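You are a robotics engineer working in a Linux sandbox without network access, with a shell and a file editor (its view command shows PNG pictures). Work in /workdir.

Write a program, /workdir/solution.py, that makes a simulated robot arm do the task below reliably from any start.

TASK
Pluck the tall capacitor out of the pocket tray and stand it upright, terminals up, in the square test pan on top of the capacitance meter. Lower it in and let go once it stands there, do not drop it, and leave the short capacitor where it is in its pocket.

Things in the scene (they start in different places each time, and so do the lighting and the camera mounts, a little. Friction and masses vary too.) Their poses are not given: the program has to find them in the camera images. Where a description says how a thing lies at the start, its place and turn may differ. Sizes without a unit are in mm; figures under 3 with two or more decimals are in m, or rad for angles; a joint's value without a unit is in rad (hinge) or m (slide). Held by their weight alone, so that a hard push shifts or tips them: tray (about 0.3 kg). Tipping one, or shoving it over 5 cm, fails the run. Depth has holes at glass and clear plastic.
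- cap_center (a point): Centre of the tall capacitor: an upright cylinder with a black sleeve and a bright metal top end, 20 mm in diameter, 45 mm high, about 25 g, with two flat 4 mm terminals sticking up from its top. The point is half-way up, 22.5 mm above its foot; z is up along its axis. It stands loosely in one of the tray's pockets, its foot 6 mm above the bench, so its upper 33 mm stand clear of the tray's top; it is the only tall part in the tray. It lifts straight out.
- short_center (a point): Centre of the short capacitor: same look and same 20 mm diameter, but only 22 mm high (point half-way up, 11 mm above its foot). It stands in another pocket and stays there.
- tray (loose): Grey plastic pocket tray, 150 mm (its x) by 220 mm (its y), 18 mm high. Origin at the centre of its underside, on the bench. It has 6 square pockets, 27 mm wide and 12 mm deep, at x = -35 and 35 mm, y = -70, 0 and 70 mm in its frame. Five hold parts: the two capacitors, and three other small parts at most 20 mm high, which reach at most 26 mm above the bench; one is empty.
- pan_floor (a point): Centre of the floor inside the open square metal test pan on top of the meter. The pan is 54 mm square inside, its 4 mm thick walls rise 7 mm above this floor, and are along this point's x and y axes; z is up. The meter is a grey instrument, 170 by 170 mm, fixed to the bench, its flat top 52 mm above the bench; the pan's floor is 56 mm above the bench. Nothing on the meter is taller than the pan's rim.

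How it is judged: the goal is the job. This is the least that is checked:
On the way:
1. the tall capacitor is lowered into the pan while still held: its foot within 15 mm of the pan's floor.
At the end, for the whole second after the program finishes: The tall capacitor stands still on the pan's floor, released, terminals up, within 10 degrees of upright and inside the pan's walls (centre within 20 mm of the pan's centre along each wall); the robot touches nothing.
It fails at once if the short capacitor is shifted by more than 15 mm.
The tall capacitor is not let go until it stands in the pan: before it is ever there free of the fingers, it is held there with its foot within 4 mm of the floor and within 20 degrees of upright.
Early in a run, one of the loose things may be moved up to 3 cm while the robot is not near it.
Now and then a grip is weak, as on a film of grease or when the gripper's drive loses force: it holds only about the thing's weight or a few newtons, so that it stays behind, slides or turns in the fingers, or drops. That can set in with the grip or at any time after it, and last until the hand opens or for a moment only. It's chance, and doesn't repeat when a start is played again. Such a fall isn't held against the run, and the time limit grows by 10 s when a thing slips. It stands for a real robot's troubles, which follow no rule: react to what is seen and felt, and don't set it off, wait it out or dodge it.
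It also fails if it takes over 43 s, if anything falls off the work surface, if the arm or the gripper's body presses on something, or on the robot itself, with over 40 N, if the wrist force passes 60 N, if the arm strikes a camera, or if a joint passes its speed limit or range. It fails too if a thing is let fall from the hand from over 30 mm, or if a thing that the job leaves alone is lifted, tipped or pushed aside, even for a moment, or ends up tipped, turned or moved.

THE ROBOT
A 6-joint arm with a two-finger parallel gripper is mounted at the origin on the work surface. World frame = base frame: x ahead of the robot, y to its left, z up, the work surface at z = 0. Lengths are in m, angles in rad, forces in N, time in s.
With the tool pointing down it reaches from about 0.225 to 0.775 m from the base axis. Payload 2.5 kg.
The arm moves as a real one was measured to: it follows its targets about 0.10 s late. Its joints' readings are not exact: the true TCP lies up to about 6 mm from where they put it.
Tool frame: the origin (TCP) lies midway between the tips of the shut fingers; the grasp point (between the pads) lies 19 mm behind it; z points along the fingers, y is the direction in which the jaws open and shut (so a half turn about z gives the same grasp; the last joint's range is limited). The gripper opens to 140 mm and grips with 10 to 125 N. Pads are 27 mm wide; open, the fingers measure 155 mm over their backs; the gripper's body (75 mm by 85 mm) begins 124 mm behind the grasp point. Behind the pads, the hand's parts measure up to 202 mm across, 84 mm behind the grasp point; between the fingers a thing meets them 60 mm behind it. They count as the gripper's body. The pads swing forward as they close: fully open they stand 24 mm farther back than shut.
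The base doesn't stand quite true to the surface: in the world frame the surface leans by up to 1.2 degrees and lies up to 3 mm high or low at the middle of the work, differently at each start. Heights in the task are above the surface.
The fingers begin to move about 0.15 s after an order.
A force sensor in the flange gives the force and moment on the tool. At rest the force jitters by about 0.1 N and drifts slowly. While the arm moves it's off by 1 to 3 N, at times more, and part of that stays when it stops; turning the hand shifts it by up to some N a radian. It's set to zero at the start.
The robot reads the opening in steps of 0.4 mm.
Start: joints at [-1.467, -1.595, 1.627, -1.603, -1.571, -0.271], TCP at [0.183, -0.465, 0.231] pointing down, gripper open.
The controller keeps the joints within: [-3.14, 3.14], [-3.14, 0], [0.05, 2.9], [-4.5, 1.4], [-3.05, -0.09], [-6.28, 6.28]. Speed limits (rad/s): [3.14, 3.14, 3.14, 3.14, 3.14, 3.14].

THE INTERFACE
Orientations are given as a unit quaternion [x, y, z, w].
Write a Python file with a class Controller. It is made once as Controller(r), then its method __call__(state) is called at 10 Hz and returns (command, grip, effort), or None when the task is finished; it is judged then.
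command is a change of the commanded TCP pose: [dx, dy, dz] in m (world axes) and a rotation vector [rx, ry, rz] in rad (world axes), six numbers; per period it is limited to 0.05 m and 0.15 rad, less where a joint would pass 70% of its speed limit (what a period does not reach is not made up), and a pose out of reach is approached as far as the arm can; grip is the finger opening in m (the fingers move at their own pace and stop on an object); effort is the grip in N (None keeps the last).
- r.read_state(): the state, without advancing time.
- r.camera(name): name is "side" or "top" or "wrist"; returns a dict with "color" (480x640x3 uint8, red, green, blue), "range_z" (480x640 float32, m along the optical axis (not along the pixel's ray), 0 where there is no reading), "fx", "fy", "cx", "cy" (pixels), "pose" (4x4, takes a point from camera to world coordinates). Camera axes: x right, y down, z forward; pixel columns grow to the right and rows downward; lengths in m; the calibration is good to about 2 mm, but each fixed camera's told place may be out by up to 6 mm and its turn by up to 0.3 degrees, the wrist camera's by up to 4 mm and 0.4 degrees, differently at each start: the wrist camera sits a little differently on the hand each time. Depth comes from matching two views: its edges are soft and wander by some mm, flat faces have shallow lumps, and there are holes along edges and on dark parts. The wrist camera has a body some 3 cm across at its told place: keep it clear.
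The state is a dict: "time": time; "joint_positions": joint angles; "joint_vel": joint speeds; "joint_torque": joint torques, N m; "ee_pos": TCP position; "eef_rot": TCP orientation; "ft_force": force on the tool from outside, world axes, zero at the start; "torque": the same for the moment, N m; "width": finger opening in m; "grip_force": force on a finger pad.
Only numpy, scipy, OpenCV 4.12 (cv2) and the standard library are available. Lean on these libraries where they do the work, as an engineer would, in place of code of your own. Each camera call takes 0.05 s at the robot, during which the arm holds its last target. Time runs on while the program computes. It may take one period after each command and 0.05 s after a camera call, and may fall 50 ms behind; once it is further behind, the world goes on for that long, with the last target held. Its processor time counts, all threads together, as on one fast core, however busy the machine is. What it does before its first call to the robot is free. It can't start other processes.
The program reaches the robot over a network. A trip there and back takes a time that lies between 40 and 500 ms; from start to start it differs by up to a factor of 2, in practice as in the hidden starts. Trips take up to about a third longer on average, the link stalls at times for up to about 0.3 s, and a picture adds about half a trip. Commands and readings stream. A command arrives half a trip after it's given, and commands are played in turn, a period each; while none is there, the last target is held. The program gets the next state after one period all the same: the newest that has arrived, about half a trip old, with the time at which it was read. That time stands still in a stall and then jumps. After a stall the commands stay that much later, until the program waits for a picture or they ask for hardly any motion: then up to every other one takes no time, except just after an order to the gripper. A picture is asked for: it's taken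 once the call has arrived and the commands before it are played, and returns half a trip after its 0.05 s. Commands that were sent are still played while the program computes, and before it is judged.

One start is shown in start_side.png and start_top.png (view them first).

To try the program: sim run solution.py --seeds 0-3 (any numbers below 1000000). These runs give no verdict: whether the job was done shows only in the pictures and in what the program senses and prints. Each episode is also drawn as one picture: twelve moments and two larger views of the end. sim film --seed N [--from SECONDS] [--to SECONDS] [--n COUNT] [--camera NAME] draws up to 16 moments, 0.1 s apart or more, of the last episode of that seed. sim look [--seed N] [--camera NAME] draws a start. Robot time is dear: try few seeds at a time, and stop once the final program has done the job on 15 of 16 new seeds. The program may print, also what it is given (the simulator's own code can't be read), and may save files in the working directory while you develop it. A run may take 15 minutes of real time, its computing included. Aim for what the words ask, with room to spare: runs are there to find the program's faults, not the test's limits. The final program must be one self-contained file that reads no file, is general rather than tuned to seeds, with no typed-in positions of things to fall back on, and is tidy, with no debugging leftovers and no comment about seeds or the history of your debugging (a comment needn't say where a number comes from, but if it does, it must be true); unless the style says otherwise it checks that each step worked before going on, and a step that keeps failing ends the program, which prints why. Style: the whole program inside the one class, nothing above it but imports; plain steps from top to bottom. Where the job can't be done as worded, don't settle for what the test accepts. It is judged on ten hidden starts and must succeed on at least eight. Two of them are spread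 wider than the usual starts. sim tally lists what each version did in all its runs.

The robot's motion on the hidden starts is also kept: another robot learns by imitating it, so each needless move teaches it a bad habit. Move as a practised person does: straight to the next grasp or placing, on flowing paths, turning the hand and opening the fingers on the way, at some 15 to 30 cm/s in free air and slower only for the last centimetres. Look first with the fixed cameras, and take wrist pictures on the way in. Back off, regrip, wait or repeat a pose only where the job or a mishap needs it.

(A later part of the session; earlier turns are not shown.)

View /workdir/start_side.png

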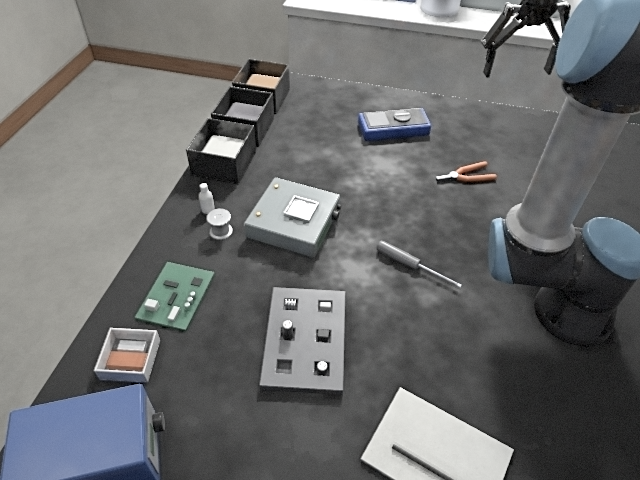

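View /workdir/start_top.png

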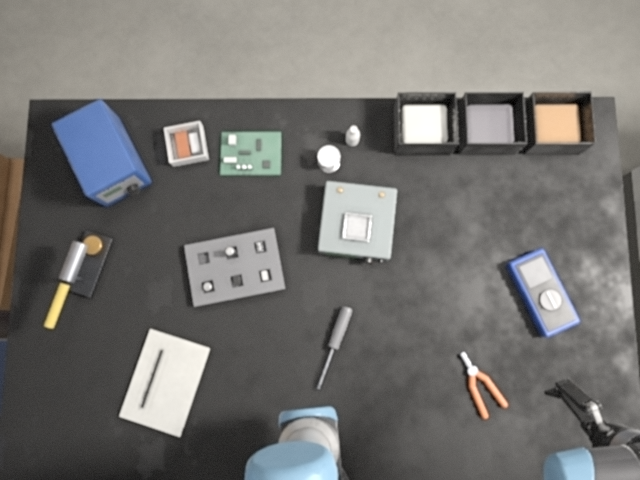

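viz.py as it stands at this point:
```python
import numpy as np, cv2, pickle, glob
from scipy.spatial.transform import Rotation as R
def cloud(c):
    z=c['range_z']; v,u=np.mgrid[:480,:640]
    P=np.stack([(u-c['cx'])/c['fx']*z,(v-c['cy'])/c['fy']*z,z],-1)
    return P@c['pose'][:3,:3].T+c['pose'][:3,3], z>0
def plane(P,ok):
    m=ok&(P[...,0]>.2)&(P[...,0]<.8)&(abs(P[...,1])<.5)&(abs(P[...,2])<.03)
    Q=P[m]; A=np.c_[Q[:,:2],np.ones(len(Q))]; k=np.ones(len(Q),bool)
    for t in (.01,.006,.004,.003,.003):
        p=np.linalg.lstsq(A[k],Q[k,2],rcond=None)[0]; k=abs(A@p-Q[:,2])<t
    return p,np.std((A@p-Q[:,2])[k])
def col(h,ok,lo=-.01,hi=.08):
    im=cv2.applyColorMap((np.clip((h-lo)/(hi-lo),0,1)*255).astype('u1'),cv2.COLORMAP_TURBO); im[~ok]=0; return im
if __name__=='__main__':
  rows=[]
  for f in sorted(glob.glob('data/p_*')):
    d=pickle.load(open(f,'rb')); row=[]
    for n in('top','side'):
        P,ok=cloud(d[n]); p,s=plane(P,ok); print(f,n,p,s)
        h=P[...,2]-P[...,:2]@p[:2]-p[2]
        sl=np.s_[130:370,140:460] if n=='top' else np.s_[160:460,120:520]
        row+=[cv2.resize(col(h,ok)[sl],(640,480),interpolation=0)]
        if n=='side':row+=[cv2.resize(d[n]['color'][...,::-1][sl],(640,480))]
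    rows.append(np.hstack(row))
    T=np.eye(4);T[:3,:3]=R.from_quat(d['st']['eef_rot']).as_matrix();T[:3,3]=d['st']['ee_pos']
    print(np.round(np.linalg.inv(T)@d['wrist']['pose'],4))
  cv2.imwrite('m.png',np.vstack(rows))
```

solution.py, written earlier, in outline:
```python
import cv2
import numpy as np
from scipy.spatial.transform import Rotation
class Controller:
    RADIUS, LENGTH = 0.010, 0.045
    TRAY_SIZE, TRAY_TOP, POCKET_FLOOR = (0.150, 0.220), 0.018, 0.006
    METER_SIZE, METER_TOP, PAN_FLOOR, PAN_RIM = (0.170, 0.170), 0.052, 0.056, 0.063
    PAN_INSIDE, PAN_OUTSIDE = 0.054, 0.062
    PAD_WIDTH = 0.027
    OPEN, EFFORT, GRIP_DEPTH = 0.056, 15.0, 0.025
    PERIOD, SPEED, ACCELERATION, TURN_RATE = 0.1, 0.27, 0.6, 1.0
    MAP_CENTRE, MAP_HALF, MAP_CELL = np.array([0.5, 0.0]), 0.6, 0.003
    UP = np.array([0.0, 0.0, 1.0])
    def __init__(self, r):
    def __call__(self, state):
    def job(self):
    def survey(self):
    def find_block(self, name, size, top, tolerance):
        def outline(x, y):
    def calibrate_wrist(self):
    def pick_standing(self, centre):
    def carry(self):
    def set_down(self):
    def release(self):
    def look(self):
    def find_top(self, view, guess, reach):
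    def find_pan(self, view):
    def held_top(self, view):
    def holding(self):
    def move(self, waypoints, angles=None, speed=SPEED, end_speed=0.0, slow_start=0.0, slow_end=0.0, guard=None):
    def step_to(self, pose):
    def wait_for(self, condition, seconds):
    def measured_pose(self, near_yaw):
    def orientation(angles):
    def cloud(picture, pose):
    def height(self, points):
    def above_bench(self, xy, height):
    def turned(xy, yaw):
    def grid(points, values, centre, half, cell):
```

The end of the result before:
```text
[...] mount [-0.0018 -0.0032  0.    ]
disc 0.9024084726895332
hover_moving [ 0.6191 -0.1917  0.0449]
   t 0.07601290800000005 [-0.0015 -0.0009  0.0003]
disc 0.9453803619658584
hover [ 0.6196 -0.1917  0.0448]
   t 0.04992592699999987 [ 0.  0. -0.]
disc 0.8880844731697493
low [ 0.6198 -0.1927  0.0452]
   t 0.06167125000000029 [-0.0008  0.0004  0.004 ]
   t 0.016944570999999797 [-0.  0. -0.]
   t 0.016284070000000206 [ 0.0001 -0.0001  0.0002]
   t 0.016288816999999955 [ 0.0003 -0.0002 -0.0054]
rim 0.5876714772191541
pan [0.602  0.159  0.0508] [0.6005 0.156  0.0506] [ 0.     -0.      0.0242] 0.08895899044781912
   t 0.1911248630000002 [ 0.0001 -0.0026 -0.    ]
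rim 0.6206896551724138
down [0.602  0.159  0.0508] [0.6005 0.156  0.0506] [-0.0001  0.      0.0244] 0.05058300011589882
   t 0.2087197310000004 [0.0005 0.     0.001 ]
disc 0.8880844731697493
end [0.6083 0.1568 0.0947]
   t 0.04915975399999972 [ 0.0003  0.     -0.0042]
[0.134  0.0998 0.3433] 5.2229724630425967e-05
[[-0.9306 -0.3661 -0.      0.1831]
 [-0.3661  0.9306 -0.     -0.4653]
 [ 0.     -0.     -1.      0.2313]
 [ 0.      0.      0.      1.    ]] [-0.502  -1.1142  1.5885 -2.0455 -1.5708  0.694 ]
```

```bash
cd /workdir; cat > log_tail.py <<'E'


import pickle, os
_Base = Controller
class _Rec:
    def __init__(s, r, pics): s.r, s.pics = r, pics
    def camera(s, n):
        c = s.r.camera(n); s.pics.append((n, c, s.r.read_state())); return c
    def read_state(s): return s.r.read_state()
class Controller(_Base):
    def __init__(s, r):
        s._pics, s._log = [], []
        super().__init__(_Rec(r, s._pics))
    def __call__(s, st):
        out = super().__call__(st)
        out = s.tamper(st, out)
        s._log.append((st, s.pose.copy(), out))
        if out is None:
            name = '%s_%03d_%d' % (TAG, round(s.pan[0]*1000), round(s.pan[1]*1000))
            print('saved', name)
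            pickle.dump((s._log, s._pics), open('/workdir/data/%s.pkl' % name, 'wb'))
        return out
    def tamper(s, st, out): return out
E
cat > drop_tail.py <<'E'
TAG='d'
_B2=Controller
class Controller(_B2):
    n=0
    def tamper(s, st, out):
        if out is not None and s.opening==0 and st['grip_force']>5 or 0<s.n<40:
            s.n+=1
            k=5+int(s.pan[0]*1e5)%13
            if out is not None and k<=s.n<k+2: return out[0],0.024,out[2]
        return out
    def job(s):
        s.pose = s.measured_pose(0.0); s.opening = s.OPEN
        centre = s.survey(); s.calibrate_wrist()
        yield from s.pick_standing(centre)
        ok = yield from s.carry()
        print(ok,s.state['time'],s.state['ee_pos'])
        s.opening=.1
        yield from s.move([np.r_[s.state['ee_pos'][:2],.2]])
        for n in ('wrist','top','side'): s.robot.camera(n)
        yield from s.wait_for(lambda:False,2)
        s.robot.camera('wrist')
E
cat solution.py log_tail.py drop_tail.py > dev.py; sim run dev.py --seeds 2-7
```

```text
seed 2: ran (12.5 s, 0.1 s of it while the program computed)
  peaks (forces smoothed over 0.04 s; joint_speed as a share of its limit): {'wrist_N': 1.74, 'joint_speed': 0.23}
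  printed:
    tray 0.8457783425071023
    meter 0.8354341479238754
    [0.02  0.042 0.023 0.018 0.024 0.023]
    mount [-0.00275176  0.00016395  0.        ]
    disc 0.7878169683048819
    top [0.47219312 0.06908111 0.05210971] [0.46183844 0.06179719 0.04654443]
    True 7.4667 [ 0.60207133 -0.18462647  0.11250581]
    saved d_608_-195
seed 3: ran (10.24 s, 0.11 s of it while the program computed)
  peaks (forces smoothed over 0.04 s; joint_speed as a share of its limit): {'wrist_N': 2.97, 'joint_speed': 0.22}
  printed:
    tray 0.8430707120028409
    meter 0.8552877733699177
    [0.041 0.019 0.021 0.021 0.02  0.023]
    mount [-6.43851236e-05 -2.63378024e-04  0.00000000e+00]
    disc 0.7591689692653141
    top [ 0.38456181 -0.19470848  0.04756697] [ 0.38167022 -0.1847469   0.04143375]
    False 5.5 [ 0.40046614 -0.02811209  0.11773132]
    saved d_434_261
seed 4: ran (12.51 s, 0.11 s of it while the program computed)
  peaks (forces smoothed over 0.04 s; joint_speed as a share of its limit): {'wrist_N': 3.01, 'joint_speed': 0.23}
  printed:
    tray 0.76237939453125
    meter 0.8650311638327205
    [0.02  0.02  0.022 0.025 0.023 0.044]
    mount [ 0.00119431 -0.00052582  0.        ]
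    disc 0.8379506660958023
    top [0.54524076 0.22034563 0.04830702] [0.54572662 0.21959601 0.04683131]
    False 7.4333 [0.53330186 0.06144313 0.11754233]
    saved d_509_-237
seed 5: ran (11.34 s, 0.1 s of it while the program computed)
  peaks (forces smoothed over 0.04 s; joint_speed as a share of its limit): {'wrist_N': 3.13, 'joint_speed': 0.17}
  printed:
    tray 0.8365878462357955
    meter 0.8597031368268814
    [0.024 0.025 0.021 0.027 0.044 0.022]
    mount [0.00289086 0.00060854 0.        ]
    disc 0.6016056848873644
    top [ 0.6152426  -0.22531031  0.05062506] [ 0.62158821 -0.22462187  0.0395495 ]
    False 6.1417 [ 0.61436735 -0.17712379  0.12390711]
    saved d_536_321
seed 6: ran (12.32 s, 0.08 s of it while the program computed)
  peaks (forces smoothed over 0.04 s; joint_speed as a share of its limit): {'wrist_N': 2.93, 'joint_speed': 0.24}
  printed:
    tray 0.8298080166903409
    meter 0.8741370431444635
    [0.029 0.026 0.046 0.021 0.024 0.022]
    mount [-0.00022218  0.00073162  0.        ]
    disc 0.8451126931764509
    top [0.53487039 0.30584729 0.05403346] [0.53752345 0.30826372 0.05276575]
    False 7.2417 [0.53579212 0.28368512 0.10965566]
    saved d_494_-246
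seed 7: ran (11.0 s, 0.07 s of it while the program computed)
  peaks (forces smoothed over 0.04 s; joint_speed as a share of its limit): {'wrist_N': 3.07, 'joint_speed': 0.17}
  printed:
    tray 0.8426533647017045
    meter 0.8653531506812282
    [0.022 0.023 0.022 0.046 0.025 0.025]
    mount [-0.00063922 -0.00139314  0.        ]
    disc 0.8307888029396937
    top [ 0.58435655 -0.23147038  0.04928356] [ 0.58166258 -0.22852307  0.04403742]
    False 6.075 [ 0.56549052 -0.13090552  0.12379069]
    saved d_503_237
seed 2 drawn, picture: /workdir/pics/film_12_2.png
seed 3 drawn, picture: /workdir/pics/film_12_3.png
seed 4 drawn, picture: /workdir/pics/film_12_4.png
seed 5 drawn, picture: /workdir/pics/film_12_5.png
seed 6 drawn, picture: /workdir/pics/film_12_6.png
seed 7 drawn, picture: /workdir/pics/film_12_7.png
6 run
```

```bash
cd /workdir; cat > t5.py <<'E'
from viz import *
rows=[]
for f in sorted(glob.glob('data/d_*')):
    log,pics=pickle.load(open(f,'rb')); print(f,len(pics))
    a,b=pics[-4][1],pics[-1][1]
    P,ok=cloud(b)
    rows.append(np.hstack([a['color'][...,::-1],b['color'][...,::-1],col(P[...,2],ok)])[:400])
cv2.imwrite('m0.png',np.vstack(rows[:3]));cv2.imwrite('m1.png',np.vstack(rows[3:]))
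E
python3 t5.py
```

View /workdir/m0.png

View /workdir/m1.png

```text
data/d_434_261.pkl 7
data/d_494_-246.pkl 7
data/d_503_237.pkl 7
data/d_509_-237.pkl 7
data/d_536_321.pkl 7
data/d_608_-195.pkl 7
```

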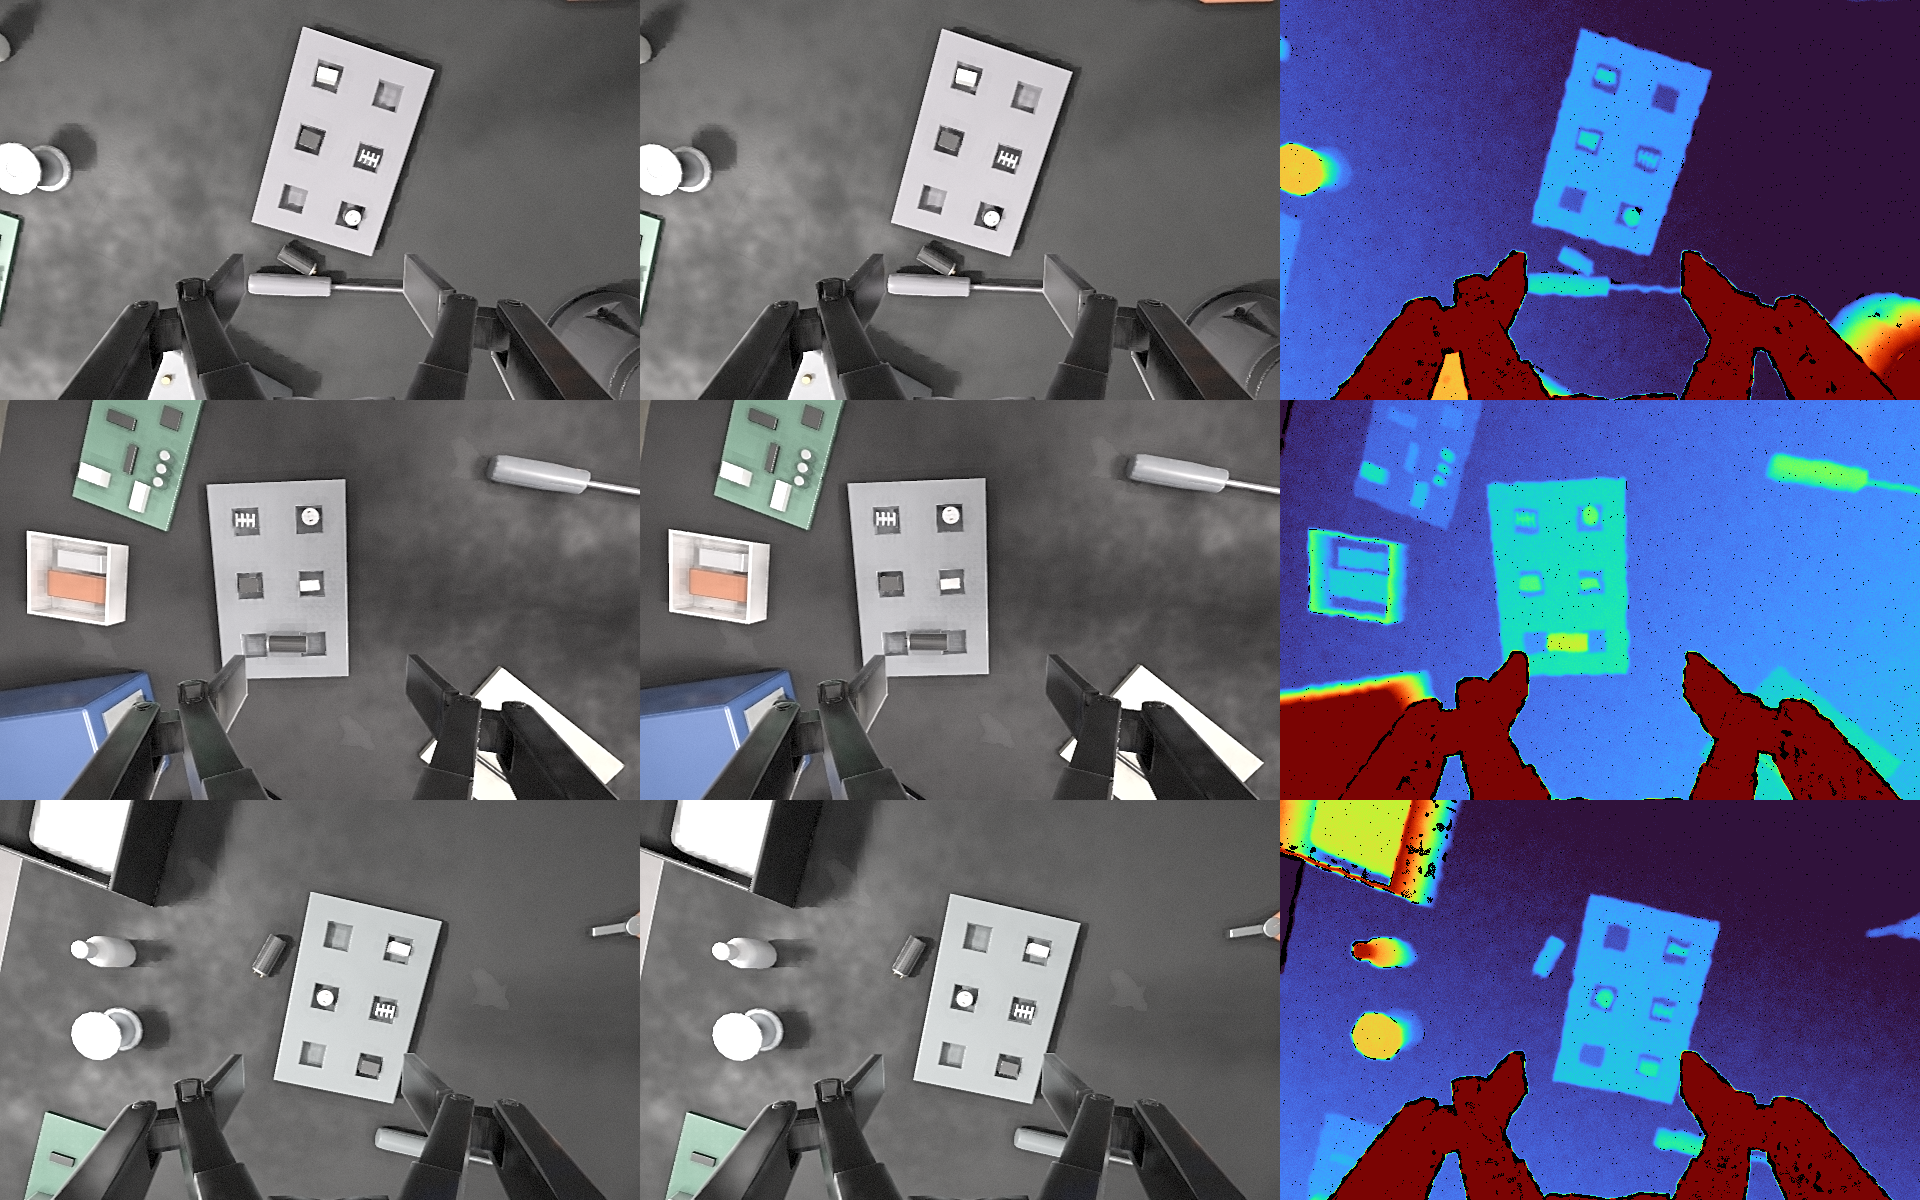

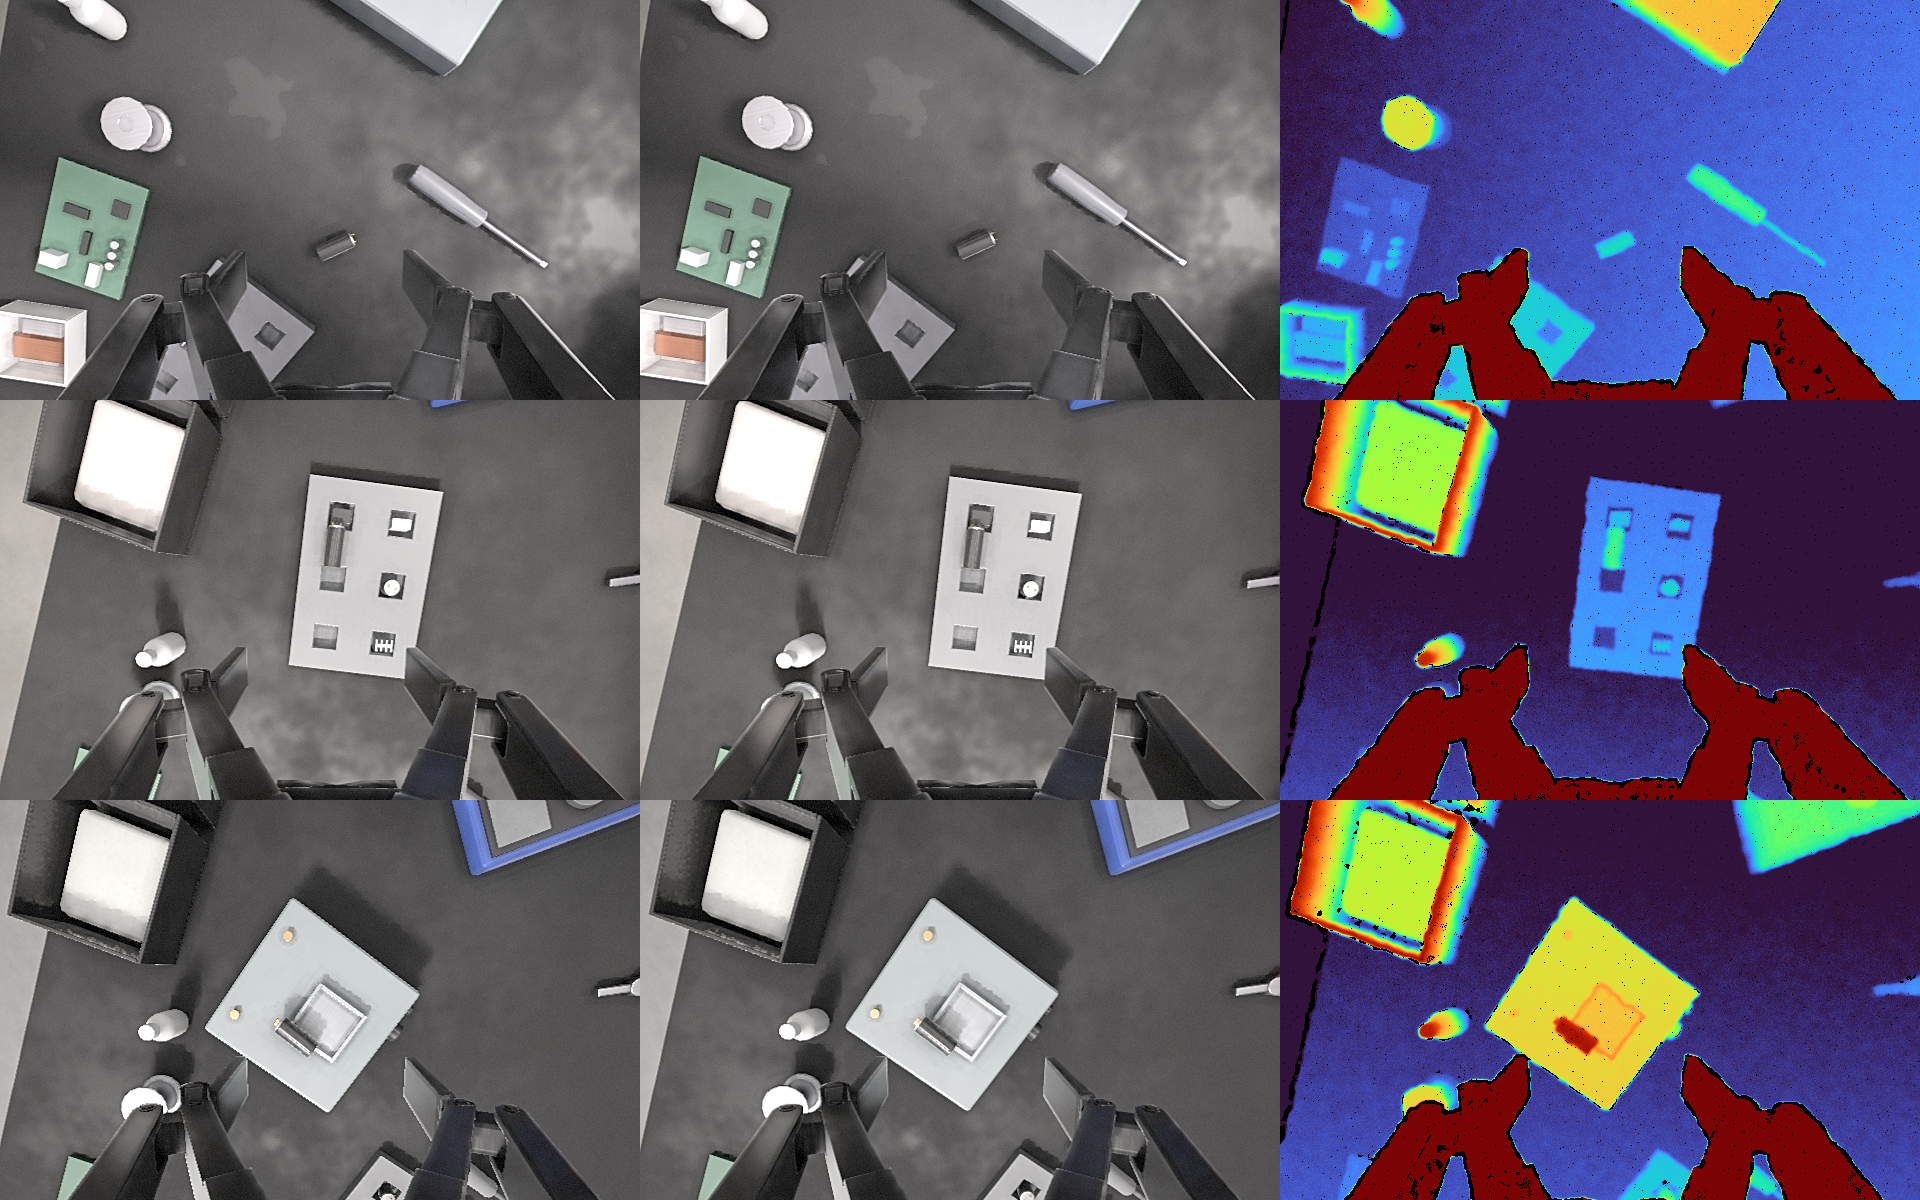

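```bash
cd /workdir; cat > t6.py <<'E'
from viz import *
rows=[]
for f,(u,v) in zip(sorted(glob.glob('data/d_*')),[(297,258),(288,242),(268,156),(336,246),(336,147),(296,237)]):
    log,pics=pickle.load(open(f,'rb'))
    b=pics[-1][1]; P,ok=cloud(b); sl=np.s_[v-32:v+32,u-32:u+32]; z=P[v,u,2]
    rows.append(np.vstack([cv2.resize(b['color'][...,::-1][sl],None,fx=5,fy=5,interpolation=0),cv2.resize(col(P[...,2]-z,ok,-.03,.005)[sl],None,fx=5,fy=5,interpolation=0)]))
    print(plane(*cloud(pics[0][1]))[0].round(4),plane(P,ok)[0].round(4),plane(*cloud(pics[2][1]))[0].round(4))
cv2.imwrite('m.png',np.hstack(rows))
E
python3 t6.py
```

View /workdir/m.png

```text
[ 0.0163  0.0029 -0.0091] [ 0.0146  0.0155 -0.013 ] [ 0.0173  0.0177 -0.0123]
[-0.0141 -0.0009  0.0109] [-0.0227  0.0068  0.0127] [-0.0229  0.0065  0.0127]
[ 0.0109  0.0157 -0.0045] [-0.0005  0.0263 -0.0018] [ 0.0005  0.0271 -0.0009]
[-0.0161 -0.0014  0.0064] [-0.0197  0.003   0.0086] [-0.0206  0.0005  0.0082]
[-0.0012  0.0183  0.0045] [-0.0071  0.0237 -0.0017] [-0.0067  0.0242 -0.0015]
[ 0.0043  0.0155 -0.0021] [-0.0055  0.0196  0.0001] [-0.0084  0.0172 -0.001 ]
```

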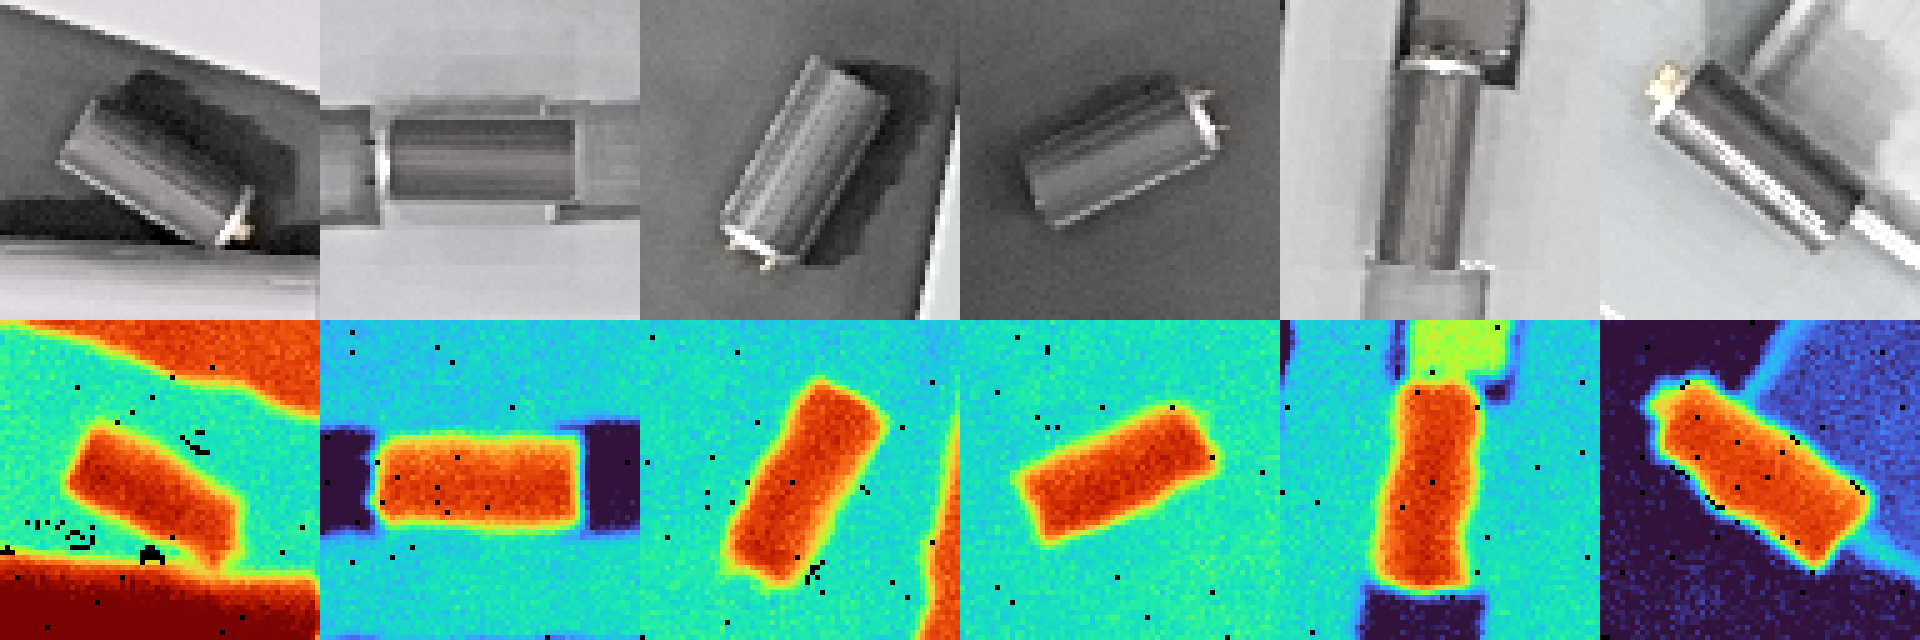

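```bash
cd /workdir; cat > t7.py <<'E'
from viz import *
import solution, time
from scipy.optimize import least_squares
np.set_printoptions(precision=4,suppress=True,linewidth=200)
C=solution.Controller
def arm(pose):
    ax=C.orientation(pose[3:]).as_matrix(); w=pose[:3]-.343*ax[:,2]
    h=np.arctan2(w[1],w[0])-np.arcsin(min(1,.134/np.hypot(*w[:2]))); n=np.array([-np.sin(h),np.cos(h),0])
    u=np.cross(ax[:,2],n); s=np.linalg.norm(u); p=w-.1*u/s-.134*n
    cam=pose[:3]+ax@[.0686,0,-.223]
    return s,p[2],np.linalg.norm(p-[0,0,.1625]),np.linalg.norm(np.cross(cam-p,n))
def ok(pose):
    s,z,d,c=arm(pose); return 's' if s<.4 else 'z' if z<.16 else 'n' if d<.24 else 'f' if d>.78 else 'c' if c<.095 else '.'
for pitch in (45,35,25,15,-45,-55,-65,-75):
    for r in (.38,.45,.55,.65,.7):
        print(pitch,r,''.join(ok(np.array([r,0,.012 if pitch>0 else .076,np.radians(y),np.radians(pitch)])) for y in range(-180,180,10)))
class Fake:
    def __init__(s,d): s.d=d
    def camera(s,n): return s.d[n]
def sdf(P,c,a):
    a=a/np.linalg.norm(a); s=(P-c)@a; q=np.stack([np.linalg.norm(P-c-s[:,None]*a,axis=1)-.01,abs(s)-.0225])
    return np.linalg.norm(np.maximum(q,0),axis=0)+np.minimum(q.max(0),0)
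for f in sorted(glob.glob('data/q_*')):
    log,pics=pickle.load(open(f,'rb')); d={'top':pics[0][1],'wrist':pics[1][1]}
    c=C(Fake(d)); c.state=log[0][0]; c.calibrate_wrist()
    for tag,p,st,pos in pics[6:10]:
        d['wrist']=p; v=c.look(); L=(v['points']-v['tcp'])@v['axes']
        L=L[(abs(L[:,1])<.006)&(abs(L[:,0])<.03)&(L[:,2]>-.05)&(L[:,2]<.01)]
        t=time.process_time()
        r=least_squares(lambda p:sdf(L,np.array([p[0],0,p[1]])/1e3,np.array([np.sin(p[2]),0,-np.cos(p[2])]))*1e3,[0,-2,0.],loss='cauchy',f_scale=.5,x_scale=[1,1,.05])
        print(tag,len(L),r.x,np.mean(abs(r.fun)<1),time.process_time()-t)
for f in sorted(glob.glob('data/d_*')):
    log,pics=pickle.load(open(f,'rb'))
    c=C(Fake({'wrist':pics[1][1]})); c.state=log[0][0]; c.calibrate_wrist()
    P,k=c.cloud(pics[1][1],c.mount); Q=P[k]-c.mount_error
    face=Q[(abs(abs(Q[:,1])-.07)<.001)&(abs(Q[:,0])<.007)&(Q[:,2]>-.05)&(Q[:,2]<-.01)]
    ledge=Q[(abs(abs(Q[:,1])-.083)<.003)&(abs(Q[:,0])<.005)&(abs(Q[:,2]+.103)<.01)]
    print(np.percentile(face[:,2],[90,97]),np.median(ledge[:,2]),len(ledge))
    P,k=cloud(pics[0][1]); m=k&(P[...,0]>.55)&(P[...,0]<.8)&(P[...,1]>.35)&(P[...,1]<.65); print(' station',np.percentile(P[m][:,2],97))
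E
python3 t7.py
```

```text
45 0.38 nnnnnn........................nnnnnn
45 0.45 nnnnn..........................nnnnn
45 0.55 nnn...............................nn
45 0.65 ..............ffffffff..............
45 0.7 .............fffffffffff............
35 0.38 nnnnnn........................nnnnnn
35 0.45 nnnnn...........................nnnn
35 0.55 ....................................
35 0.65 ....................................
35 0.7 ..............fffffffff.............
25 0.38 nnnnn..........................nnnnn
25 0.45 nnn...............................nn
25 0.55 ....................................
25 0.65 ....................................
25 0.7 ....................................
15 0.38 nnn..............................nnn
15 0.45 ....................................
15 0.55 ....................................
15 0.65 ....................................
15 0.7 ....................................
-45 0.38 ......cccc...nnnnnnnnnncccc.........
-45 0.45 .....ccccc....nnnnnnnn.ccccc........
-45 0.55 .....ccccc.......nnn....ccccc.......
-45 0.65 fffffccccc...............cccc...ffff
-45 0.7 ffffffcccc...............cccc.ffffff
-55 0.38 .....cccccc.nnnnnnnnnnncccc.........
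-55 0.45 .....cccccc..nnnnnnnnnnccccc........
-55 0.55 ff...cccccc.....nnnnnn.cccccc......f
-55 0.65 ffffffccccc.............cccccc.fffff
-55 0.7 fffffffccc..............cccccfffffff
-65 0.38 .....cccccccnnzzzznnnnncccc.........
-65 0.45 .....ccccccc.nzzzznnnnnccccc........
-65 0.55 ffff.cccccc..zzzzzzznnccccccc....fff
-65 0.65 fffffffcccc..zzzzzzzz..cccccccffffff
-65 0.7 ffffffffccc..zzzzzzzzz..cccccfffffff
-75 0.38 .....cccccsssszzzzsnnnncccc.........
-75 0.45 .....cccccsssszzzzsnsnnccccc........
-75 0.55 fffffcccccssszzzzzzzssssccccc...ffff
-75 0.65 fffffffccsssszzzzzzzzssssccccfffffff
-75 0.7 ffffffffcsssszzzzzzzzzssscccffffffff
mount [-0.0023  0.0006  0.    ]
gripped 1274 [ 0.7184 -1.6626  0.0003] 0.48744113029827313 0.017667731999999825
lifted 744 [ 0.8418 -1.7296  0.0064] 0.8360215053763441 0.015858746000000146
pan 744 [ 0.59   -1.7261  0.0018] 0.8077956989247311 0.013813265000000019
down 775 [ 0.2671 -1.8914  0.0157] 0.8038709677419354 0.016059819000000086
mount [-0.0018 -0.0032  0.    ]
gripped 1316 [ 1.5222 -1.7087 -0.01  ] 0.49772036474164133 0.028312712000000184
lifted 782 [ 1.7865 -1.7204 -0.01  ] 0.7966751918158568 0.016250529999999985
pan 787 [ 1.8567 -1.6489 -0.0265] 0.8005082592121983 0.016218120000000003
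down 824 [ 2.2284 -1.8205 -0.0204] 0.7645631067961165 0.01606539699999998
mount [-0.0001 -0.0003  0.    ]
[-0.0318 -0.029 ] -0.10518991202116013 942
 station 0.1276601456561896
mount [-0.0002  0.0007  0.    ]
[-0.0326 -0.0298] -0.10644355416297913 936
 station 0.12268207625558702
mount [-0.0006 -0.0014  0.    ]
[-0.0307 -0.0279] -0.10388505086302757 910
 station 0.13608231020171965
mount [ 0.0012 -0.0005  0.    ]
[-0.0285 -0.0257] -0.10149667784571648 1048
 station 0.11543047578659393
mount [0.0029 0.0006 0.    ]
[-0.0294 -0.027 ] -0.10188489034771919 1018
 station 0.1334506119093171
mount [-0.0028  0.0002  0.    ]
[-0.0305 -0.0272] -0.10320833325386047 959
 station 0.13120248381210708
```

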